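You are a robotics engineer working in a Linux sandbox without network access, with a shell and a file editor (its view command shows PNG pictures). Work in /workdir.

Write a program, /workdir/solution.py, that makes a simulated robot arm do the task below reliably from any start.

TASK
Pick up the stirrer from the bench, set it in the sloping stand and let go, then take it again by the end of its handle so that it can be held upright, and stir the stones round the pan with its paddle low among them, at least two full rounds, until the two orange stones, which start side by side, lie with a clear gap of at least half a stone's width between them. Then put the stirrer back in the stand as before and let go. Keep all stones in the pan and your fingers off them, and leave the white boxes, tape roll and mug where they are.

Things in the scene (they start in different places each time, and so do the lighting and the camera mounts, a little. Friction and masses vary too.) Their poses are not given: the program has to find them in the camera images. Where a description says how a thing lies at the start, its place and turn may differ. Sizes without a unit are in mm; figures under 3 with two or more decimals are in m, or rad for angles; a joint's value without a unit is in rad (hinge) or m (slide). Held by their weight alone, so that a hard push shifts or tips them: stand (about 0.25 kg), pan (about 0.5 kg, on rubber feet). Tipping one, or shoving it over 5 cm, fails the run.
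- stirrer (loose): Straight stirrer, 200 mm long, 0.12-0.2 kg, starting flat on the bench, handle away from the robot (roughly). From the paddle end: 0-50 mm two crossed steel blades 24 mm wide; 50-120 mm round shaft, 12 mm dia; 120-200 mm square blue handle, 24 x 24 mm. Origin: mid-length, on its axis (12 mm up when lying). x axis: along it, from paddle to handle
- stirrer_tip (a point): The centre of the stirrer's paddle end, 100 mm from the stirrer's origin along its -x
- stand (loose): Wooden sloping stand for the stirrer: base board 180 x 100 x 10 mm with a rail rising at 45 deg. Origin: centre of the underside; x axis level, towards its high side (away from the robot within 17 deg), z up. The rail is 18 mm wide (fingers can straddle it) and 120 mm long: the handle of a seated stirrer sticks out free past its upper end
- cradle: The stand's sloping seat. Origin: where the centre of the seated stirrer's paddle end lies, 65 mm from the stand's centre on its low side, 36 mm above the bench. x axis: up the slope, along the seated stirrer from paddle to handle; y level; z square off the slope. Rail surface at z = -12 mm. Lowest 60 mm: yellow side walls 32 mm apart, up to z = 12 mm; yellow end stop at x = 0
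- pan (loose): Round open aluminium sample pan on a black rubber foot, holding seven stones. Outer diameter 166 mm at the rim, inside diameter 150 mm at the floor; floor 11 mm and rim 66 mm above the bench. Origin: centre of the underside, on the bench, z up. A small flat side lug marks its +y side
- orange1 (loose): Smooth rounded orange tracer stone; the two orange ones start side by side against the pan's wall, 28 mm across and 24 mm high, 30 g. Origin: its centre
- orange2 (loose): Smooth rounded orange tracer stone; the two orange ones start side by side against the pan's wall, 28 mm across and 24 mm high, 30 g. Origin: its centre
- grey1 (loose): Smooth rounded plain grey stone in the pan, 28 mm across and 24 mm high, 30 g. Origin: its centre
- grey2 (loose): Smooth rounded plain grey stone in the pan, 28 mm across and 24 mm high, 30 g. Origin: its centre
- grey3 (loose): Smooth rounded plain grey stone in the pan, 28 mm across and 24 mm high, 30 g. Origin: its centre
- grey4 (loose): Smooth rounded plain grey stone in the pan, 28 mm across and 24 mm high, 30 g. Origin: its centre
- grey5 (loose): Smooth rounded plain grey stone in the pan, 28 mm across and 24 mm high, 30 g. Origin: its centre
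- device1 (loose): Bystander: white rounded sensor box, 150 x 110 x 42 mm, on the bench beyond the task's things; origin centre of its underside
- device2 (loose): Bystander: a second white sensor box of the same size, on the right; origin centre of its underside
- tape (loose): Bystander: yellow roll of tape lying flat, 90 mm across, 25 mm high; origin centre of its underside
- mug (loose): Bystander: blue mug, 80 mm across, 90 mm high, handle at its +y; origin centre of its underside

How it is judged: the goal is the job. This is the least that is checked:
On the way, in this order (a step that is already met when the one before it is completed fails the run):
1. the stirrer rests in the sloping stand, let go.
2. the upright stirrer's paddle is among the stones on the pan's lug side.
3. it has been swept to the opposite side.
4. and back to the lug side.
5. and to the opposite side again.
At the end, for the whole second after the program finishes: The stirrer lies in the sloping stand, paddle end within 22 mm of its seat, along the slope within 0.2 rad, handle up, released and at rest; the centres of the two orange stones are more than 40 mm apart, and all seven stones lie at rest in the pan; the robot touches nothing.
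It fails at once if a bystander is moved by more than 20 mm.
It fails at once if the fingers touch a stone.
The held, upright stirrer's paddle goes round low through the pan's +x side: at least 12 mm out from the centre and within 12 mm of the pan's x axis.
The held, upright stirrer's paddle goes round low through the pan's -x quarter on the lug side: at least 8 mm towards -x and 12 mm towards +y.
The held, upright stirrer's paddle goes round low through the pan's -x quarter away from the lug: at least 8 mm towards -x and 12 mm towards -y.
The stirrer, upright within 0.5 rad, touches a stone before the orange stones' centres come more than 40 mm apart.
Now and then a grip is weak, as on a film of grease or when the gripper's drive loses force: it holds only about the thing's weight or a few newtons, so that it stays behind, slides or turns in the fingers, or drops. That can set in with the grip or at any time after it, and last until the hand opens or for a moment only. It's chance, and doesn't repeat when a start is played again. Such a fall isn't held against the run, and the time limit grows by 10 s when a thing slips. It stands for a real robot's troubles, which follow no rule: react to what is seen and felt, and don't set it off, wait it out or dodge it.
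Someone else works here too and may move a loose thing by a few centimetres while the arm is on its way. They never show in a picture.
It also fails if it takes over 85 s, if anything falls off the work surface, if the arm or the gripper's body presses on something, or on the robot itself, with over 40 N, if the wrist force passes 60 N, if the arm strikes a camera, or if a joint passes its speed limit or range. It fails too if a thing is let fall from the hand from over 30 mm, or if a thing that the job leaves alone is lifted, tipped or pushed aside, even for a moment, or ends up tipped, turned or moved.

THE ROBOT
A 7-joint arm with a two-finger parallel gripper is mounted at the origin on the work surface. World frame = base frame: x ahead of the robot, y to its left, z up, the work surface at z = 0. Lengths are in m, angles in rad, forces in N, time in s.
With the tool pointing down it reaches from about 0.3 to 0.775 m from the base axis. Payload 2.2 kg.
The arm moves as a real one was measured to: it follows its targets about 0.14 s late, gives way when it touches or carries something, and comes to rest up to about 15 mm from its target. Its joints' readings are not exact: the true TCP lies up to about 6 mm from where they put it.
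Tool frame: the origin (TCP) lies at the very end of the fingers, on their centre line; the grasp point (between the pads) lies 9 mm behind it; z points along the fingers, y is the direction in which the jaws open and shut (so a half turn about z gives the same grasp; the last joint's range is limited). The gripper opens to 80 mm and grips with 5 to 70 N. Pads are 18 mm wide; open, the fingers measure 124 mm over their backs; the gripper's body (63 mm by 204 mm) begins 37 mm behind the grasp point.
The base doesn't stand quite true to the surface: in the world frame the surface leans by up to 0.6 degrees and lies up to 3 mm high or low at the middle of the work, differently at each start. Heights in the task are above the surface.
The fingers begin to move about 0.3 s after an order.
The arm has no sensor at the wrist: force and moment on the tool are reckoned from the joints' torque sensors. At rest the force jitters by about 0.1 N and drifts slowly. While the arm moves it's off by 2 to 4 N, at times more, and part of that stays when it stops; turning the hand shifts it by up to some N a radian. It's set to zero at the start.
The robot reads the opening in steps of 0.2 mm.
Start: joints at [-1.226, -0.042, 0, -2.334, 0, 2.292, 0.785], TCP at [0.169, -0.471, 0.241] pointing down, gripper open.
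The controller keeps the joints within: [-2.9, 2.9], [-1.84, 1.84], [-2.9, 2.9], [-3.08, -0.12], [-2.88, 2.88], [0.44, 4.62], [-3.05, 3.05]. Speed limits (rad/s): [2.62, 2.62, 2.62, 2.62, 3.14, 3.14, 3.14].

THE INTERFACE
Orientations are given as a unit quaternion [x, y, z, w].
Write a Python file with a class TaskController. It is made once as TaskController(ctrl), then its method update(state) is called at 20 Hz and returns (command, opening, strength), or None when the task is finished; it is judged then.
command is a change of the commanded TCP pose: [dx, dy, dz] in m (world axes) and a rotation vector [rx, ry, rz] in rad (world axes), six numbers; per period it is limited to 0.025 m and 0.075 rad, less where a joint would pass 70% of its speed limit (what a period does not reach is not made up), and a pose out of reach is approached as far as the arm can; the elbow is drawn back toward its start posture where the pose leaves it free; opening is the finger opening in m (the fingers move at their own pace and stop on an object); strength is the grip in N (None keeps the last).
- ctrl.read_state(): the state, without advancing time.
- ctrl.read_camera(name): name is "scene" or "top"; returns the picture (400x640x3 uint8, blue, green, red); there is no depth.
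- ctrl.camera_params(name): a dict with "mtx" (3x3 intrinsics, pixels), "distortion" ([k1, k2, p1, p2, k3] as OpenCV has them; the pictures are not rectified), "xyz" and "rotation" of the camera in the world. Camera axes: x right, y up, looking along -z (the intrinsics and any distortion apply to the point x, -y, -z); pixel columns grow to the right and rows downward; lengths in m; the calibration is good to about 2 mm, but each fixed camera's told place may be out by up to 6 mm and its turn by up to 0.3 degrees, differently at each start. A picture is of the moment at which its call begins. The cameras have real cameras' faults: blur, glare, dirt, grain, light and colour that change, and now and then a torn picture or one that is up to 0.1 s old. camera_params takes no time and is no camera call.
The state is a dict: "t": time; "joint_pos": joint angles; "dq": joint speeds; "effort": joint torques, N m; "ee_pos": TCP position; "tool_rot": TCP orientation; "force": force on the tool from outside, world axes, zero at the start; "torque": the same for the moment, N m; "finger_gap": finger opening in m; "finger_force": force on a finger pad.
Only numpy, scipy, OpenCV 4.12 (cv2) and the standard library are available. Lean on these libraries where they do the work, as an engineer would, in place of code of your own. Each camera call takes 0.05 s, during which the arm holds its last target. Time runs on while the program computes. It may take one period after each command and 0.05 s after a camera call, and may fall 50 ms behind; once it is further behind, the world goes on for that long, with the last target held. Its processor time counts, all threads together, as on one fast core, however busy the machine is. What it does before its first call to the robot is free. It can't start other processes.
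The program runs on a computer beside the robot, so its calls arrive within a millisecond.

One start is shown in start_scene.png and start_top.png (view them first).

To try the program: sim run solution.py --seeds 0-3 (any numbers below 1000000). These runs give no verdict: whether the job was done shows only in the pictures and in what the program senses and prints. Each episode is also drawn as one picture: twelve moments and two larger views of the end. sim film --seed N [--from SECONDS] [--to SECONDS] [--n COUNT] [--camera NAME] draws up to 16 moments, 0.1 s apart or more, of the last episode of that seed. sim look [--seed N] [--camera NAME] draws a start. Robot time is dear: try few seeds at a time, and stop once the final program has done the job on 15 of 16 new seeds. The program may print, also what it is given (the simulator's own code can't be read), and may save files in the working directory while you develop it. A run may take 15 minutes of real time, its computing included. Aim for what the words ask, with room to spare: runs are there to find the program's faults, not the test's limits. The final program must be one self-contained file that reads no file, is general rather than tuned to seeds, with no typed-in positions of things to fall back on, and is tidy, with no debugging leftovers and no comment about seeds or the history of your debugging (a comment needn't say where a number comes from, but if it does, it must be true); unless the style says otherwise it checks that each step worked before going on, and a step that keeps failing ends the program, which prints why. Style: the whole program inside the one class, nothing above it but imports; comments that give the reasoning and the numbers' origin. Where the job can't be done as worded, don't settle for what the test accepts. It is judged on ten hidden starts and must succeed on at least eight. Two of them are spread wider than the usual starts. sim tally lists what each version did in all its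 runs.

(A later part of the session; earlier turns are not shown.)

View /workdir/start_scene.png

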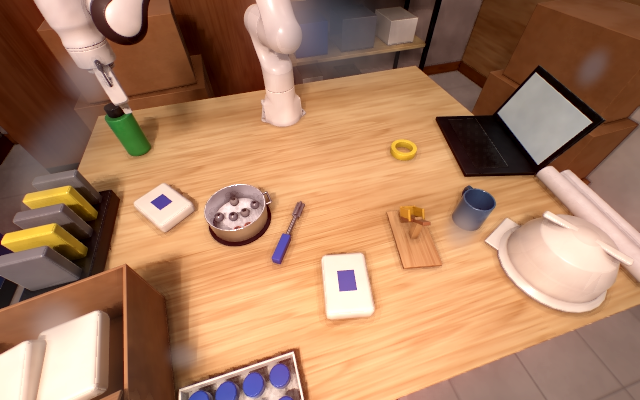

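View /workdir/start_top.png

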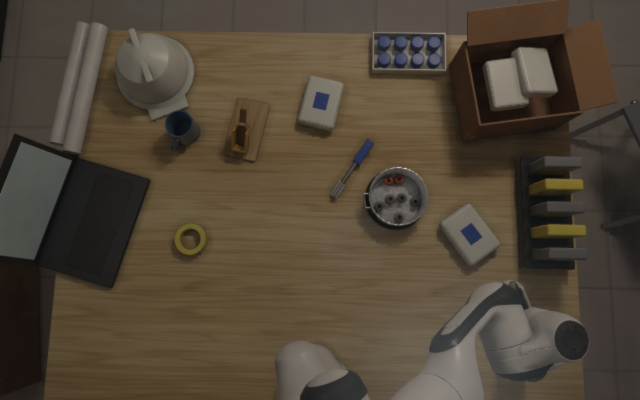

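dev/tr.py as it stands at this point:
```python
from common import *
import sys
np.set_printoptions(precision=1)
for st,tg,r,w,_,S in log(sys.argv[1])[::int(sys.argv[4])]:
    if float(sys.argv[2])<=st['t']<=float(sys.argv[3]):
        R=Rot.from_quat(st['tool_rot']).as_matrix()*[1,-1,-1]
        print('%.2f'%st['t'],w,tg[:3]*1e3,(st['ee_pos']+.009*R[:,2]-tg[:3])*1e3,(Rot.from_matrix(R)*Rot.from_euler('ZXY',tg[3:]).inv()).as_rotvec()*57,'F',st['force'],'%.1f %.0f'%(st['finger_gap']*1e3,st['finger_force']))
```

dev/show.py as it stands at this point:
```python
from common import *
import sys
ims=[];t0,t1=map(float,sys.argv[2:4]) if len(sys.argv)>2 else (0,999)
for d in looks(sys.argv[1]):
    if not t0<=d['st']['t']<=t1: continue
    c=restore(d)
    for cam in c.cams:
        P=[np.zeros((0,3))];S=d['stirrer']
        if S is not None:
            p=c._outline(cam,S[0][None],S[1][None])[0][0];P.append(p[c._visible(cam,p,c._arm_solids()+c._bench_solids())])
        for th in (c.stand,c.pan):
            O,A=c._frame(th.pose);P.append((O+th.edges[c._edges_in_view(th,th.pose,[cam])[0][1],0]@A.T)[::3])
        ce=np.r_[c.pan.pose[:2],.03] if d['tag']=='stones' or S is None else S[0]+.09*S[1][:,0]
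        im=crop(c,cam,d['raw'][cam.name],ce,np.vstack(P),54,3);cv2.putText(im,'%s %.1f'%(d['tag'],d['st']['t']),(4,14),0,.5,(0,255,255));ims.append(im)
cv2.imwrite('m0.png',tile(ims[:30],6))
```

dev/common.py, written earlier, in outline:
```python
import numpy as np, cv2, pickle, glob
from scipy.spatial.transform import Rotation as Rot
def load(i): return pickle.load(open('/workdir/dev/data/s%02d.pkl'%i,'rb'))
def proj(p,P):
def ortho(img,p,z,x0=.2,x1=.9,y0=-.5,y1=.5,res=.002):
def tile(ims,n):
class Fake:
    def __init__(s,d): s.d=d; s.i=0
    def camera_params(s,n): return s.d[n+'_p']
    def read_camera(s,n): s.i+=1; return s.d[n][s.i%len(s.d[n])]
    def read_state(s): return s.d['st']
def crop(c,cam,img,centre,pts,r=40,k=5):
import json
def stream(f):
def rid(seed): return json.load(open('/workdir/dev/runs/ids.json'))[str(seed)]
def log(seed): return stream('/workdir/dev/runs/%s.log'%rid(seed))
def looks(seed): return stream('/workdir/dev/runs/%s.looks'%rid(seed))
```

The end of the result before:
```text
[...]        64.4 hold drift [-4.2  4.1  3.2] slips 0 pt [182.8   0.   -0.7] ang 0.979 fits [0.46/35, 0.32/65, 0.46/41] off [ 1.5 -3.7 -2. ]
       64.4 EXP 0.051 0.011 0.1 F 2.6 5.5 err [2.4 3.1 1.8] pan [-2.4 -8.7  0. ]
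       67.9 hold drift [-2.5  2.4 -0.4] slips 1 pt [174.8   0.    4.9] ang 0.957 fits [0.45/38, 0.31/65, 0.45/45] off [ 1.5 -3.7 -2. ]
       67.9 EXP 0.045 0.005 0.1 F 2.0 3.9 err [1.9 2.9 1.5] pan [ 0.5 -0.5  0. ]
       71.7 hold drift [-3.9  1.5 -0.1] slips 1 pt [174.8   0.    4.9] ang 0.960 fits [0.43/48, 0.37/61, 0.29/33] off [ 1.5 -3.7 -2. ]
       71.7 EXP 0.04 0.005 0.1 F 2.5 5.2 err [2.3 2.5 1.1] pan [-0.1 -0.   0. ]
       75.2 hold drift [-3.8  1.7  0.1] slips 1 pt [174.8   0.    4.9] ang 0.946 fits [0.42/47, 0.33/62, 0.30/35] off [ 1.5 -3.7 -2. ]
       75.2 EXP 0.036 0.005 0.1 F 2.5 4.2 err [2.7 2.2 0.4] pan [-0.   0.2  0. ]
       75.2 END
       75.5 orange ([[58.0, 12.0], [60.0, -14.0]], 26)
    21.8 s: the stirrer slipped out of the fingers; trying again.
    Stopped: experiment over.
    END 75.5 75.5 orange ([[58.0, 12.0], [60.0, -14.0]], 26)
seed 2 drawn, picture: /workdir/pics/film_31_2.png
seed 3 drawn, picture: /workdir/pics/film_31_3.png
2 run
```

```bash
cd /workdir/dev; python3 tr.py 3 11 23 3; python3 tr.py 2 13 15.5 2; python3 show.py 3 3 37; cp m0.png m1.png; python3 - <<'E'
from common import *
ims=[]
for s in (2,3):
  for d in looks(s):
    if d['tag']=='stones':
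        c=restore(d);ims.append(crop(c,c.scene,d['raw']['scene'],np.r_[c.pan.pose[:2],.05],[],40,4))
cv2.imwrite('m0.png',tile(ims,6))
E
```

View /workdir/dev/m1.png

View /workdir/dev/m0.png

```text
11.03 seat/travel/move [628.  300.7 239.9] [-9.9 -9.4 -4.2] [0.3 0.9 0.1] F [-0.3 -0.3 -3.7] 23.5 70
11.18 seat/settle [628.1 300.8 240. ] [-0.5  1.5 -0.8] [0.2 0.2 0.2] F [-0.8 -0.  -3.7] 23.5 70
11.47 seat/move [628.3 300.9 236. ] [ 1.9 -2.8  6.4] [ 0.1 -0.2 -0.2] F [-1.7 -0.4 -3.9] 23.5 70
11.62 seat/move [628.9 301.3 218.4] [-0.5  0.2 19.6] [ 0.1 -0.1 -0. ] F [-1.6 -0.2 -2.3] 23.5 70
11.78 seat/move [629.7 301.9 194.4] [-1.2  0.4 31.4] [ 0.2 -0.2 -0.1] F [-2.  -0.6 -1.2] 23.5 70
11.93 seat/move [630.2 302.1 182.5] [-0.2 -1.9 19.1] [ 0.1 -0.1 -0.1] F [-0.6  0.3 -2.4] 23.5 70
12.07 seat/settle [630.2 302.2 181.1] [-1.2 -1.  -2.2] [0.2 0.4 0. ] F [-1.3 -1.1 -4.2] 23.5 70
12.22 seat/settle [630.2 302.2 181.1] [-0.2  0.4 -2.4] [-0.   0.2  0.1] F [-1.6 -0.6 -3.9] 23.5 70
12.38 seat/settle [630.2 302.2 181.1] [1.3 0.6 4. ] [ 0.2 -0.3  0.1] F [-1.3 -0.6 -2.8] 23.5 70
12.53 seat/settle [630.2 302.2 181.1] [ 1.3 -0.7  1.4] [ 0.  -0.2  0. ] F [-1.4 -0.1 -3.2] 23.5 70
12.83 seat/move [630.1 302.4 180.5] [0.5 0.2 0.9] [-0.1 -0.1  0.1] F [-1.3 -0.5 -3.3] 23.5 70
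12.98 seat/move [629.3 304.5 175.9] [ 1.6 -2.4  5.4] [ 0.  -0.2 -0.1] F [-1.1 -0.4 -3.3] 23.5 70
13.13 seat/settle [629.3 304.5 175.9] [ 0.7 -1.3  2.8] [-0.1 -0.1 -0. ] F [-1.3 -0.5 -3. ] 23.5 70
13.28 seat/settle [629.3 304.5 175.9] [-0.2  0.1  0.4] [ 0.1  0.  -0.1] F [-1.2 -0.7 -2.9] 23.5 70
13.43 seat/feel_down/feel_down/move [629.3 304.5 171.4] [ 0.3 -0.6  4.7] [-0.  -0.1 -0.1] F [-1.2 -0.5 -3. ] 23.5 70
13.58 seat/feel_down/feel_down/move [629.3 304.5 166.9] [ 0.3 -0.1  7. ] [ 0.1 -0.1 -0.2] F [-1.1 -0.  -3.1] 23.5 70
13.73 seat/feel_down/feel_down/move [629.3 304.5 162.4] [ 0.1 -0.3  5.8] [ 0.  -0.1 -0.1] F [-1.1 -0.3 -2.6] 23.5 70
13.88 seat/feel_down/feel_down/move [629.3 304.5 157.9] [-0.4 -0.2  4.4] [ 0.1  0.1 -0.1] F [-1.1  0.  -2. ] 23.5 70
14.03 seat/feel_down/feel_down/move [629.3 304.5 153.4] [-0.2 -0.5  5.4] [ 0.1  0.  -0.1] F [-1.3  0.3 -1.8] 23.5 70
14.18 seat/feel_down/feel_down/move [629.3 304.5 148.9] [-0.5 -0.3  6. ] [ 0.1  0.  -0.2] F [-1.4  0.6 -1.5] 23.5 70
14.33 seat/feel_down/feel_down/move [629.3 304.5 144.4] [-0.7 -0.4  5.3] [ 0.1  0.1 -0.1] F [-1.1  0.3 -2.1] 23.5 70
14.48 seat/feel_down/feel_down/move [629.3 304.5 139.9] [-0.4 -0.4  5. ] [ 0.1  0.1 -0.1] F [-1.3 -0.  -2.3] 23.5 70
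14.63 seat/feel_down/feel_down/move [629.3 304.5 135.4] [-0.4 -0.3  5.3] [ 0.1  0.  -0.2] F [-2.4 -0.1 -2.6] 23.5 70
14.78 seat/feel_down/feel_down/move [629.3 304.5 130.9] [-0.6 -0.3  5.5] [ 0.1  0.1 -0.2] F [-2.5 -0.1 -2.6] 23.5 70
14.93 seat/feel_down/feel_down/move [629.3 304.5 126.4] [-0.5 -0.1  6. ] [ 0.1  0.1 -0.1] F [-4.  -0.5  0.2] 23.5 70
15.08 seat/feel_down/feel_down/halt [629.3 304.5 130.1] [-1.   0.5  0. ] [ 0.2  0.  -0.2] F [-3.9 -1.5  1.4] 23.5 70
15.39 seat/let_go/wait [629.3 304.5 130.1] [0.2 0.  1.3] [ 0.2 -0.   0. ] F [-2.5 -0.4 -2.7] 23.5 70
15.54 seat/let_go/wait [629.3 304.5 130.1] [ 0.6 -0.5  1.5] [ 0.2 -0.1 -0.1] F [-2.7 -0.5 -2.9] 23.5 70
15.69 seat/let_go/wait [629.3 304.5 130.1] [ 0.5 -0.5  1.3] [ 0.3 -0.  -0.2] F [-1.7 -0.3 -1.5] 29.8 0
15.84 seat/let_go/move [628.9 304.5 130.6] [ 0.7 -0.5  0. ] [ 0.2  0.  -0.1] F [-1.1 -0.7 -1. ] 44.3 0
15.99 seat/let_go/move [623.  304.2 140.9] [  6.    0.1 -10.5] [-0.1 -0.  -0. ] F [-1.  -1.1 -1. ] 57.9 0
16.14 seat/let_go/move [612.  303.6 165.6] [ 15.5   2.3 -31.3] [-0.1 -0.7  0.1] F [-1.1 -1.5 -3.2] 59.8 0
16.29 seat/let_go/move [607.2 303.5 194.3] [ 14.7   1.6 -41.3] [-0.1 -2.  -0.1] F [-1.1 -0.3 -3.2] 60.0 0
16.44 seat/let_go/move [605.8 303.6 214.4] [  7.7  -0.2 -27.3] [-0.2 -2.1 -0.4] F [-1.3 -1.  -1.8] 60.0 0
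16.59 seat/let_go/wait [605.5 303.6 218. ] [-0.2  1.2 -1.9] [ 0.  -0.7 -0. ] F [-2.   0.6 -1.9] 60.0 0
16.74 pick/move [605.7 303.6 218. ] [-0.7 -0.5  4.9] [ 0.1 -0.6 -0.1] F [-2.2 -0.4 -2.7] 60.0 0
17.07 pick/move [608.7 303.8 217.6] [-4.3 -0.7 -1.5] [-0.  -1.8  0.1] F [-2.1  0.1 -1. ] 60.0 0
17.22 pick/move [617.5 304.1 216.2] [-11.   -1.6  -2.6] [ 0.1 -5.7  0.2] F [-1.9  0.8 -0.5] 60.0 0
17.37 pick/move [629.1 304.6 214.5] [-18.3  -3.3   0.7] [-0.  -8.3  0.3] F [-3.3  0.6 -0.9] 60.0 0
17.52 pick/move [640.6 305.1 212.8] [-20.3  -4.1   5.3] [-0.  -8.7  0.4] F [-2.2 -0.1 -1.7] 60.0 0
17.67 pick/move [650.3 305.6 211.3] [-17.5  -4.5   5. ] [-0.1 -7.6  0.2] F [-1.6 -0.9 -0.5] 60.0 0
17.82 pick/move [658.4 305.9 209.5] [-14.4  -3.7   1.6] [-0.2 -6.3  0.1] F [-1.1 -0.4 -0.9] 60.0 0
17.97 pick/move [664.8 306.2 206.1] [-12.5  -2.7   2.7] [-0.3 -5.  -0. ] F [-1.7 -0.5 -0.6] 60.0 0
18.12 pick/move [668.6 306.4 200.7] [-9.4 -2.   7.5] [-0.3 -3.1 -0.2] F [-1.7 -1.1 -0. ] 60.0 0
18.27 pick/move [669.1 306.4 198.6] [-2.5 -2.   3.1] [-0.4 -0.8 -0.2] F [-0.2 -1.3  0.7] 60.0 0
18.42 pick/settle [669.1 306.4 198.5] [ 1.8 -1.5 -7.3] [-0.3 -0.2 -0.2] F [ 0.3 -2.1 -1.3] 60.0 0
18.57 pick/settle [669.1 306.4 198.5] [ 1.3  0.4 -4.7] [-0.1 -0.2 -0.1] F [-0.  -1.7 -2.2] 60.0 0
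18.72 pick/settle [669.1 306.4 198.5] [1.6 0.7 2.8] [ 0.1 -0.5 -0. ] F [-0.8 -0.2 -1.4] 60.0 0
18.87 pick/settle [669.1 306.4 198.5] [0.3 0.2 0.4] [-0.  -0.2 -0. ] F [-0.5  0.2 -1.1] 60.0 0
19.02 pick/move [668.3 306.4 195.8] [0.4 0.2 0.6] [-0.1  0.1 -0. ] F [-0.7 -0.3 -0.7] 60.0 0
19.17 pick/move [666.4 306.4 188.9] [3.6 1.1 6.9] [ 0.1 -0.3 -0.1] F [-0.7 -0.7 -0.3] 60.0 0
19.32 pick/move [664.3 306.3 181.7] [4.7 1.2 7.8] [ 0.2 -0.3 -0.1] F [-0.7 -0.8  0.7] 60.0 0
19.47 pick/move [662.3 306.3 174.4] [4.5 1.1 5.9] [ 0.2 -0.2 -0.2] F [-0.7 -0.7 -0.1] 60.0 0
19.62 pick/move [660.3 306.3 167.5] [4.  1.  6.2] [ 0.2 -0.1 -0.3] F [-0.6 -1.3 -0.4] 60.0 0
19.77 pick/move [659.6 306.3 164.8] [2.5 0.9 3.5] [ 0.2 -0.1 -0.3] F [-0.2 -0.8  0.3] 60.0 0
19.92 pick/settle [659.6 306.3 164.8] [ 0.2  0.2 -1.2] [ 0.   0.1 -0.3] F [-0.   0.3  0.2] 60.0 0
20.07 pick/settle [659.6 306.3 164.8] [-0.   0.5 -1.6] [ 0.1  0.1 -0.3] F [-0.3  0.5  0.2] 60.0 0
20.22 pick/fingers/wait [659.6 306.3 164.8] [ 0.3  0.7 -0.5] [ 0.1 -0.  -0.3] F [-0.8  0.1  0.1] 60.0 0
20.37 pick/fingers/wait [659.6 306.3 164.8] [ 0.1  1.2 -0.4] [ 0.1  0.  -0.2] F [-1.1  0.1 -0.6] 60.0 0
20.52 pick/fingers/wait [659.6 306.3 164.8] [-0.1  1.5 -0.4] [ 0.2  0.  -0.2] F [-1.1 -0.  -0.8] 57.9 0
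20.67 pick/fingers/wait [659.6 306.3 164.8] [-0.2  1.7 -0.4] [ 0.2  0.  -0.2] F [-1.  -0.1 -0.4] 44.3 0
20.82 pick/fingers/wait [659.6 306.3 164.8] [-0.2  1.6 -0.4] [ 0.2  0.1 -0.2] F [-0.9 -0.4 -0.3] 29.4 0
20.97 pick/fingers/wait [659.6 306.3 164.8] [-0.   1.4 -0.4] [ 0.2  0.1 -0.2] F [-1.1  0.2 -1.1] 23.8 68
21.12 pick/move [659.6 306.3 165.3] [ 0.   1.2 -0.9] [ 0.2  0.1 -0.2] F [-1.3  0.3 -1.2] 24.0 9
21.27 pick/move [659.6 306.3 173.6] [ 0.5  0.9 -6.8] [ 0.1 -0.1 -0.2] F [-1.5 -0.  -1.8] 24.0 3
21.42 pick/move [656.5 306.3 191. ] [  2.9   0.9 -17.7] [ 0.1  1.1 -0.1] F [-0.7 -1.  -2.9] 24.0 3
21.57 pick/move [647.5 306.4 201.2] [ 13.8   1.1 -14.7] [ 0.2  3.1 -0.1] F [-0.8 -1.3 -2.5] 24.0 3
21.72 pick/move [636.4 306.5 208.5] [23.8  2.6 -7.1] [ 0.6  4.4 -0.3] F [ 0.5 -0.8 -1. ] 10.8 0
21.87 recover/fingers/wait [657.8 309.8 205.4] [-8.8  1.5  5.8] [ 0.  -1.6  0.2] F [-0.8  0.7 -0.7] 0.4 0
22.02 recover/fingers/wait [657.8 309.8 205.4] [-13.8   0.5   9.3] [-0.3 -0.9  0.3] F [-1.   0.2 -0.9] 0.4 0
22.17 recover/fingers/wait [657.8 309.8 205.4] [-8.1 -2.   4.5] [-0.4 -0.5 -0. ] F [-1.6 -0.6 -0.7] 2.6 0
22.32 recover/fingers/wait [657.8 309.8 205.4] [-4.4 -3.1 -0.9] [-0.4 -0.4 -0.2] F [-1.1  0.  -0.1] 16.2 0
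22.47 recover/fingers/wait [657.8 309.8 205.4] [-3.5 -2.7 -1.9] [-0.4 -0.4 -0.2] F [-1.6  0.   0.2] 31.1 0
22.62 recover/fingers/wait [657.8 309.8 205.4] [-3.2 -2.6 -0.9] [-0.4 -0.4 -0.2] F [-1.5 -0.4 -0.3] 44.3 0
22.77 recover/fingers/wait [657.8 309.8 205.4] [-3.  -2.5 -0.5] [-0.4 -0.5 -0.2] F [-1.4 -0.4 -0.4] 46.0 0
22.92 recover/travel/move [652.4 305.2 206.8] [ 1.9  2.4 -1.5] [-0.4  0.  -0.2] F [-1.4 -0.3 -0.5] 46.0 0
13.03 seat/settle [ 573.3 -228.7  195.9] [0.6 0.6 0. ] [ 0.  -0.1  0.1] F [ 0.4  0.1 -1. ] 24.8 66
13.12 seat/feel_down/feel_down/move [ 573.3 -228.7  192.9] [ 0.4 -0.3  3.2] [ 0. -0.  0.] F [ 0.4 -0.1 -0.7] 24.8 66
13.22 seat/feel_down/feel_down/move [ 573.3 -228.7  189.9] [ 0.4 -0.8  6. ] [-0.1 -0.1  0.1] F [-0.1  0.  -0.5] 24.8 66
13.32 seat/feel_down/feel_down/move [ 573.3 -228.7  186.9] [ 0.6 -0.4  7. ] [-0.  -0.1  0.1] F [ 0.1 -0.1 -0.1] 24.8 66
13.43 seat/feel_down/feel_down/move [ 573.3 -228.7  183.9] [0.6 0.  6.3] [-0.  -0.1  0.1] F [-0.4 -0.8 -0.3] 24.8 66
13.53 seat/feel_down/feel_down/move [ 573.3 -228.7  180.9] [0.5 0.1 5.3] [-0.1 -0.   0.1] F [-0.7 -0.1 -0.1] 24.8 66
13.62 seat/feel_down/feel_down/move [ 573.3 -228.7  177.9] [ 0.4 -0.1  4.7] [-0.1 -0.   0.1] F [-0.   0.3 -0.7] 24.8 66
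13.72 seat/feel_down/feel_down/move [ 573.3 -228.7  174.9] [ 0.3 -0.3  5. ] [-0. -0.  0.] F [ 0.   0.4 -1. ] 24.8 66
13.82 seat/feel_down/feel_down/move [ 573.3 -228.7  171.9] [ 0.3 -0.3  5.7] [-0. -0. -0.] F [ 0.6  0.1 -0.9] 24.8 66
13.93 seat/feel_down/feel_down/move [ 573.3 -228.7  168.9] [ 0.5 -0.1  6.1] [-0.  -0.1  0. ] F [ 0.8  0.1 -1. ] 24.8 66
14.03 seat/feel_down/feel_down/move [ 573.3 -228.7  165.9] [0.5 0.1 5.8] [-0.  -0.1  0. ] F [ 0.   0.2 -1.2] 24.8 66
14.12 seat/feel_down/feel_down/move [ 573.3 -228.7  162.9] [ 0.3 -0.   5.3] [-0. -0.  0.] F [ 0.4  0.7 -1.3] 24.8 66
14.22 seat/feel_down/feel_down/move [ 573.3 -228.7  159.9] [ 0.1 -0.3  5.2] [-0. -0.  0.] F [ 0.1  0.7 -0.3] 24.8 67
14.32 seat/feel_down/feel_down/move [ 573.3 -228.7  156.9] [-0.1 -0.8  5.7] [-0.1 -0.   0. ] F [ 0.7  1.  -1. ] 24.8 66
14.43 seat/feel_down/feel_down/move [ 573.3 -228.7  153.9] [ 0.  -0.4  5.9] [-0.1 -0.   0. ] F [ 0.5  0.4 -0.7] 24.8 66
14.53 seat/feel_down/feel_down/move [ 573.3 -228.7  150.9] [ 0.  -0.2  5.6] [-0.1 -0.   0.1] F [ 0.4  0.3 -0.8] 24.8 66
14.62 seat/feel_down/feel_down/move [ 573.3 -228.7  147.9] [-0.2 -0.2  5.2] [-0.1  0.   0. ] F [ 0.7  0.9 -0.5] 24.8 66
14.72 seat/feel_down/feel_down/move [ 573.3 -228.7  144.9] [-0.5 -0.3  5.1] [-0.1  0.   0. ] F [ 0.4  0.4 -0.4] 24.8 67
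14.82 seat/let_go/wait [ 573.3 -228.7  144.9] [-0.6 -0.4  2.7] [-0.1  0.   0. ] F [-0.8  0.4  0.5] 24.8 67
15.07 seat/let_go/wait [ 573.3 -228.7  144.9] [-0.4 -0.4  2.5] [-0.1  0.   0. ] F [-1.1  0.8  0.2] 24.8 67
15.18 seat/let_go/wait [ 573.3 -228.7  144.9] [-0.1  0.1  2.7] [-0.1  0.   0.1] F [-1.5  0.6 -0. ] 24.8 67
15.28 seat/let_go/wait [ 573.3 -228.7  144.9] [0.1 0.2 2.8] [-0.1  0.   0.1] F [-1.1  0.6 -0.3] 24.8 67
15.38 seat/let_go/wait [ 573.3 -228.7  144.9] [-0.1  0.3  2.4] [-0.  0.  0.] F [-0.1  0.9  0.5] 31.1 0
15.47 seat/let_go/move [ 573.3 -228.7  144.9] [-0.1  0.6  1.8] [0.  0.1 0. ] F [-0.1  0.9  1.1] 40.6 0
```

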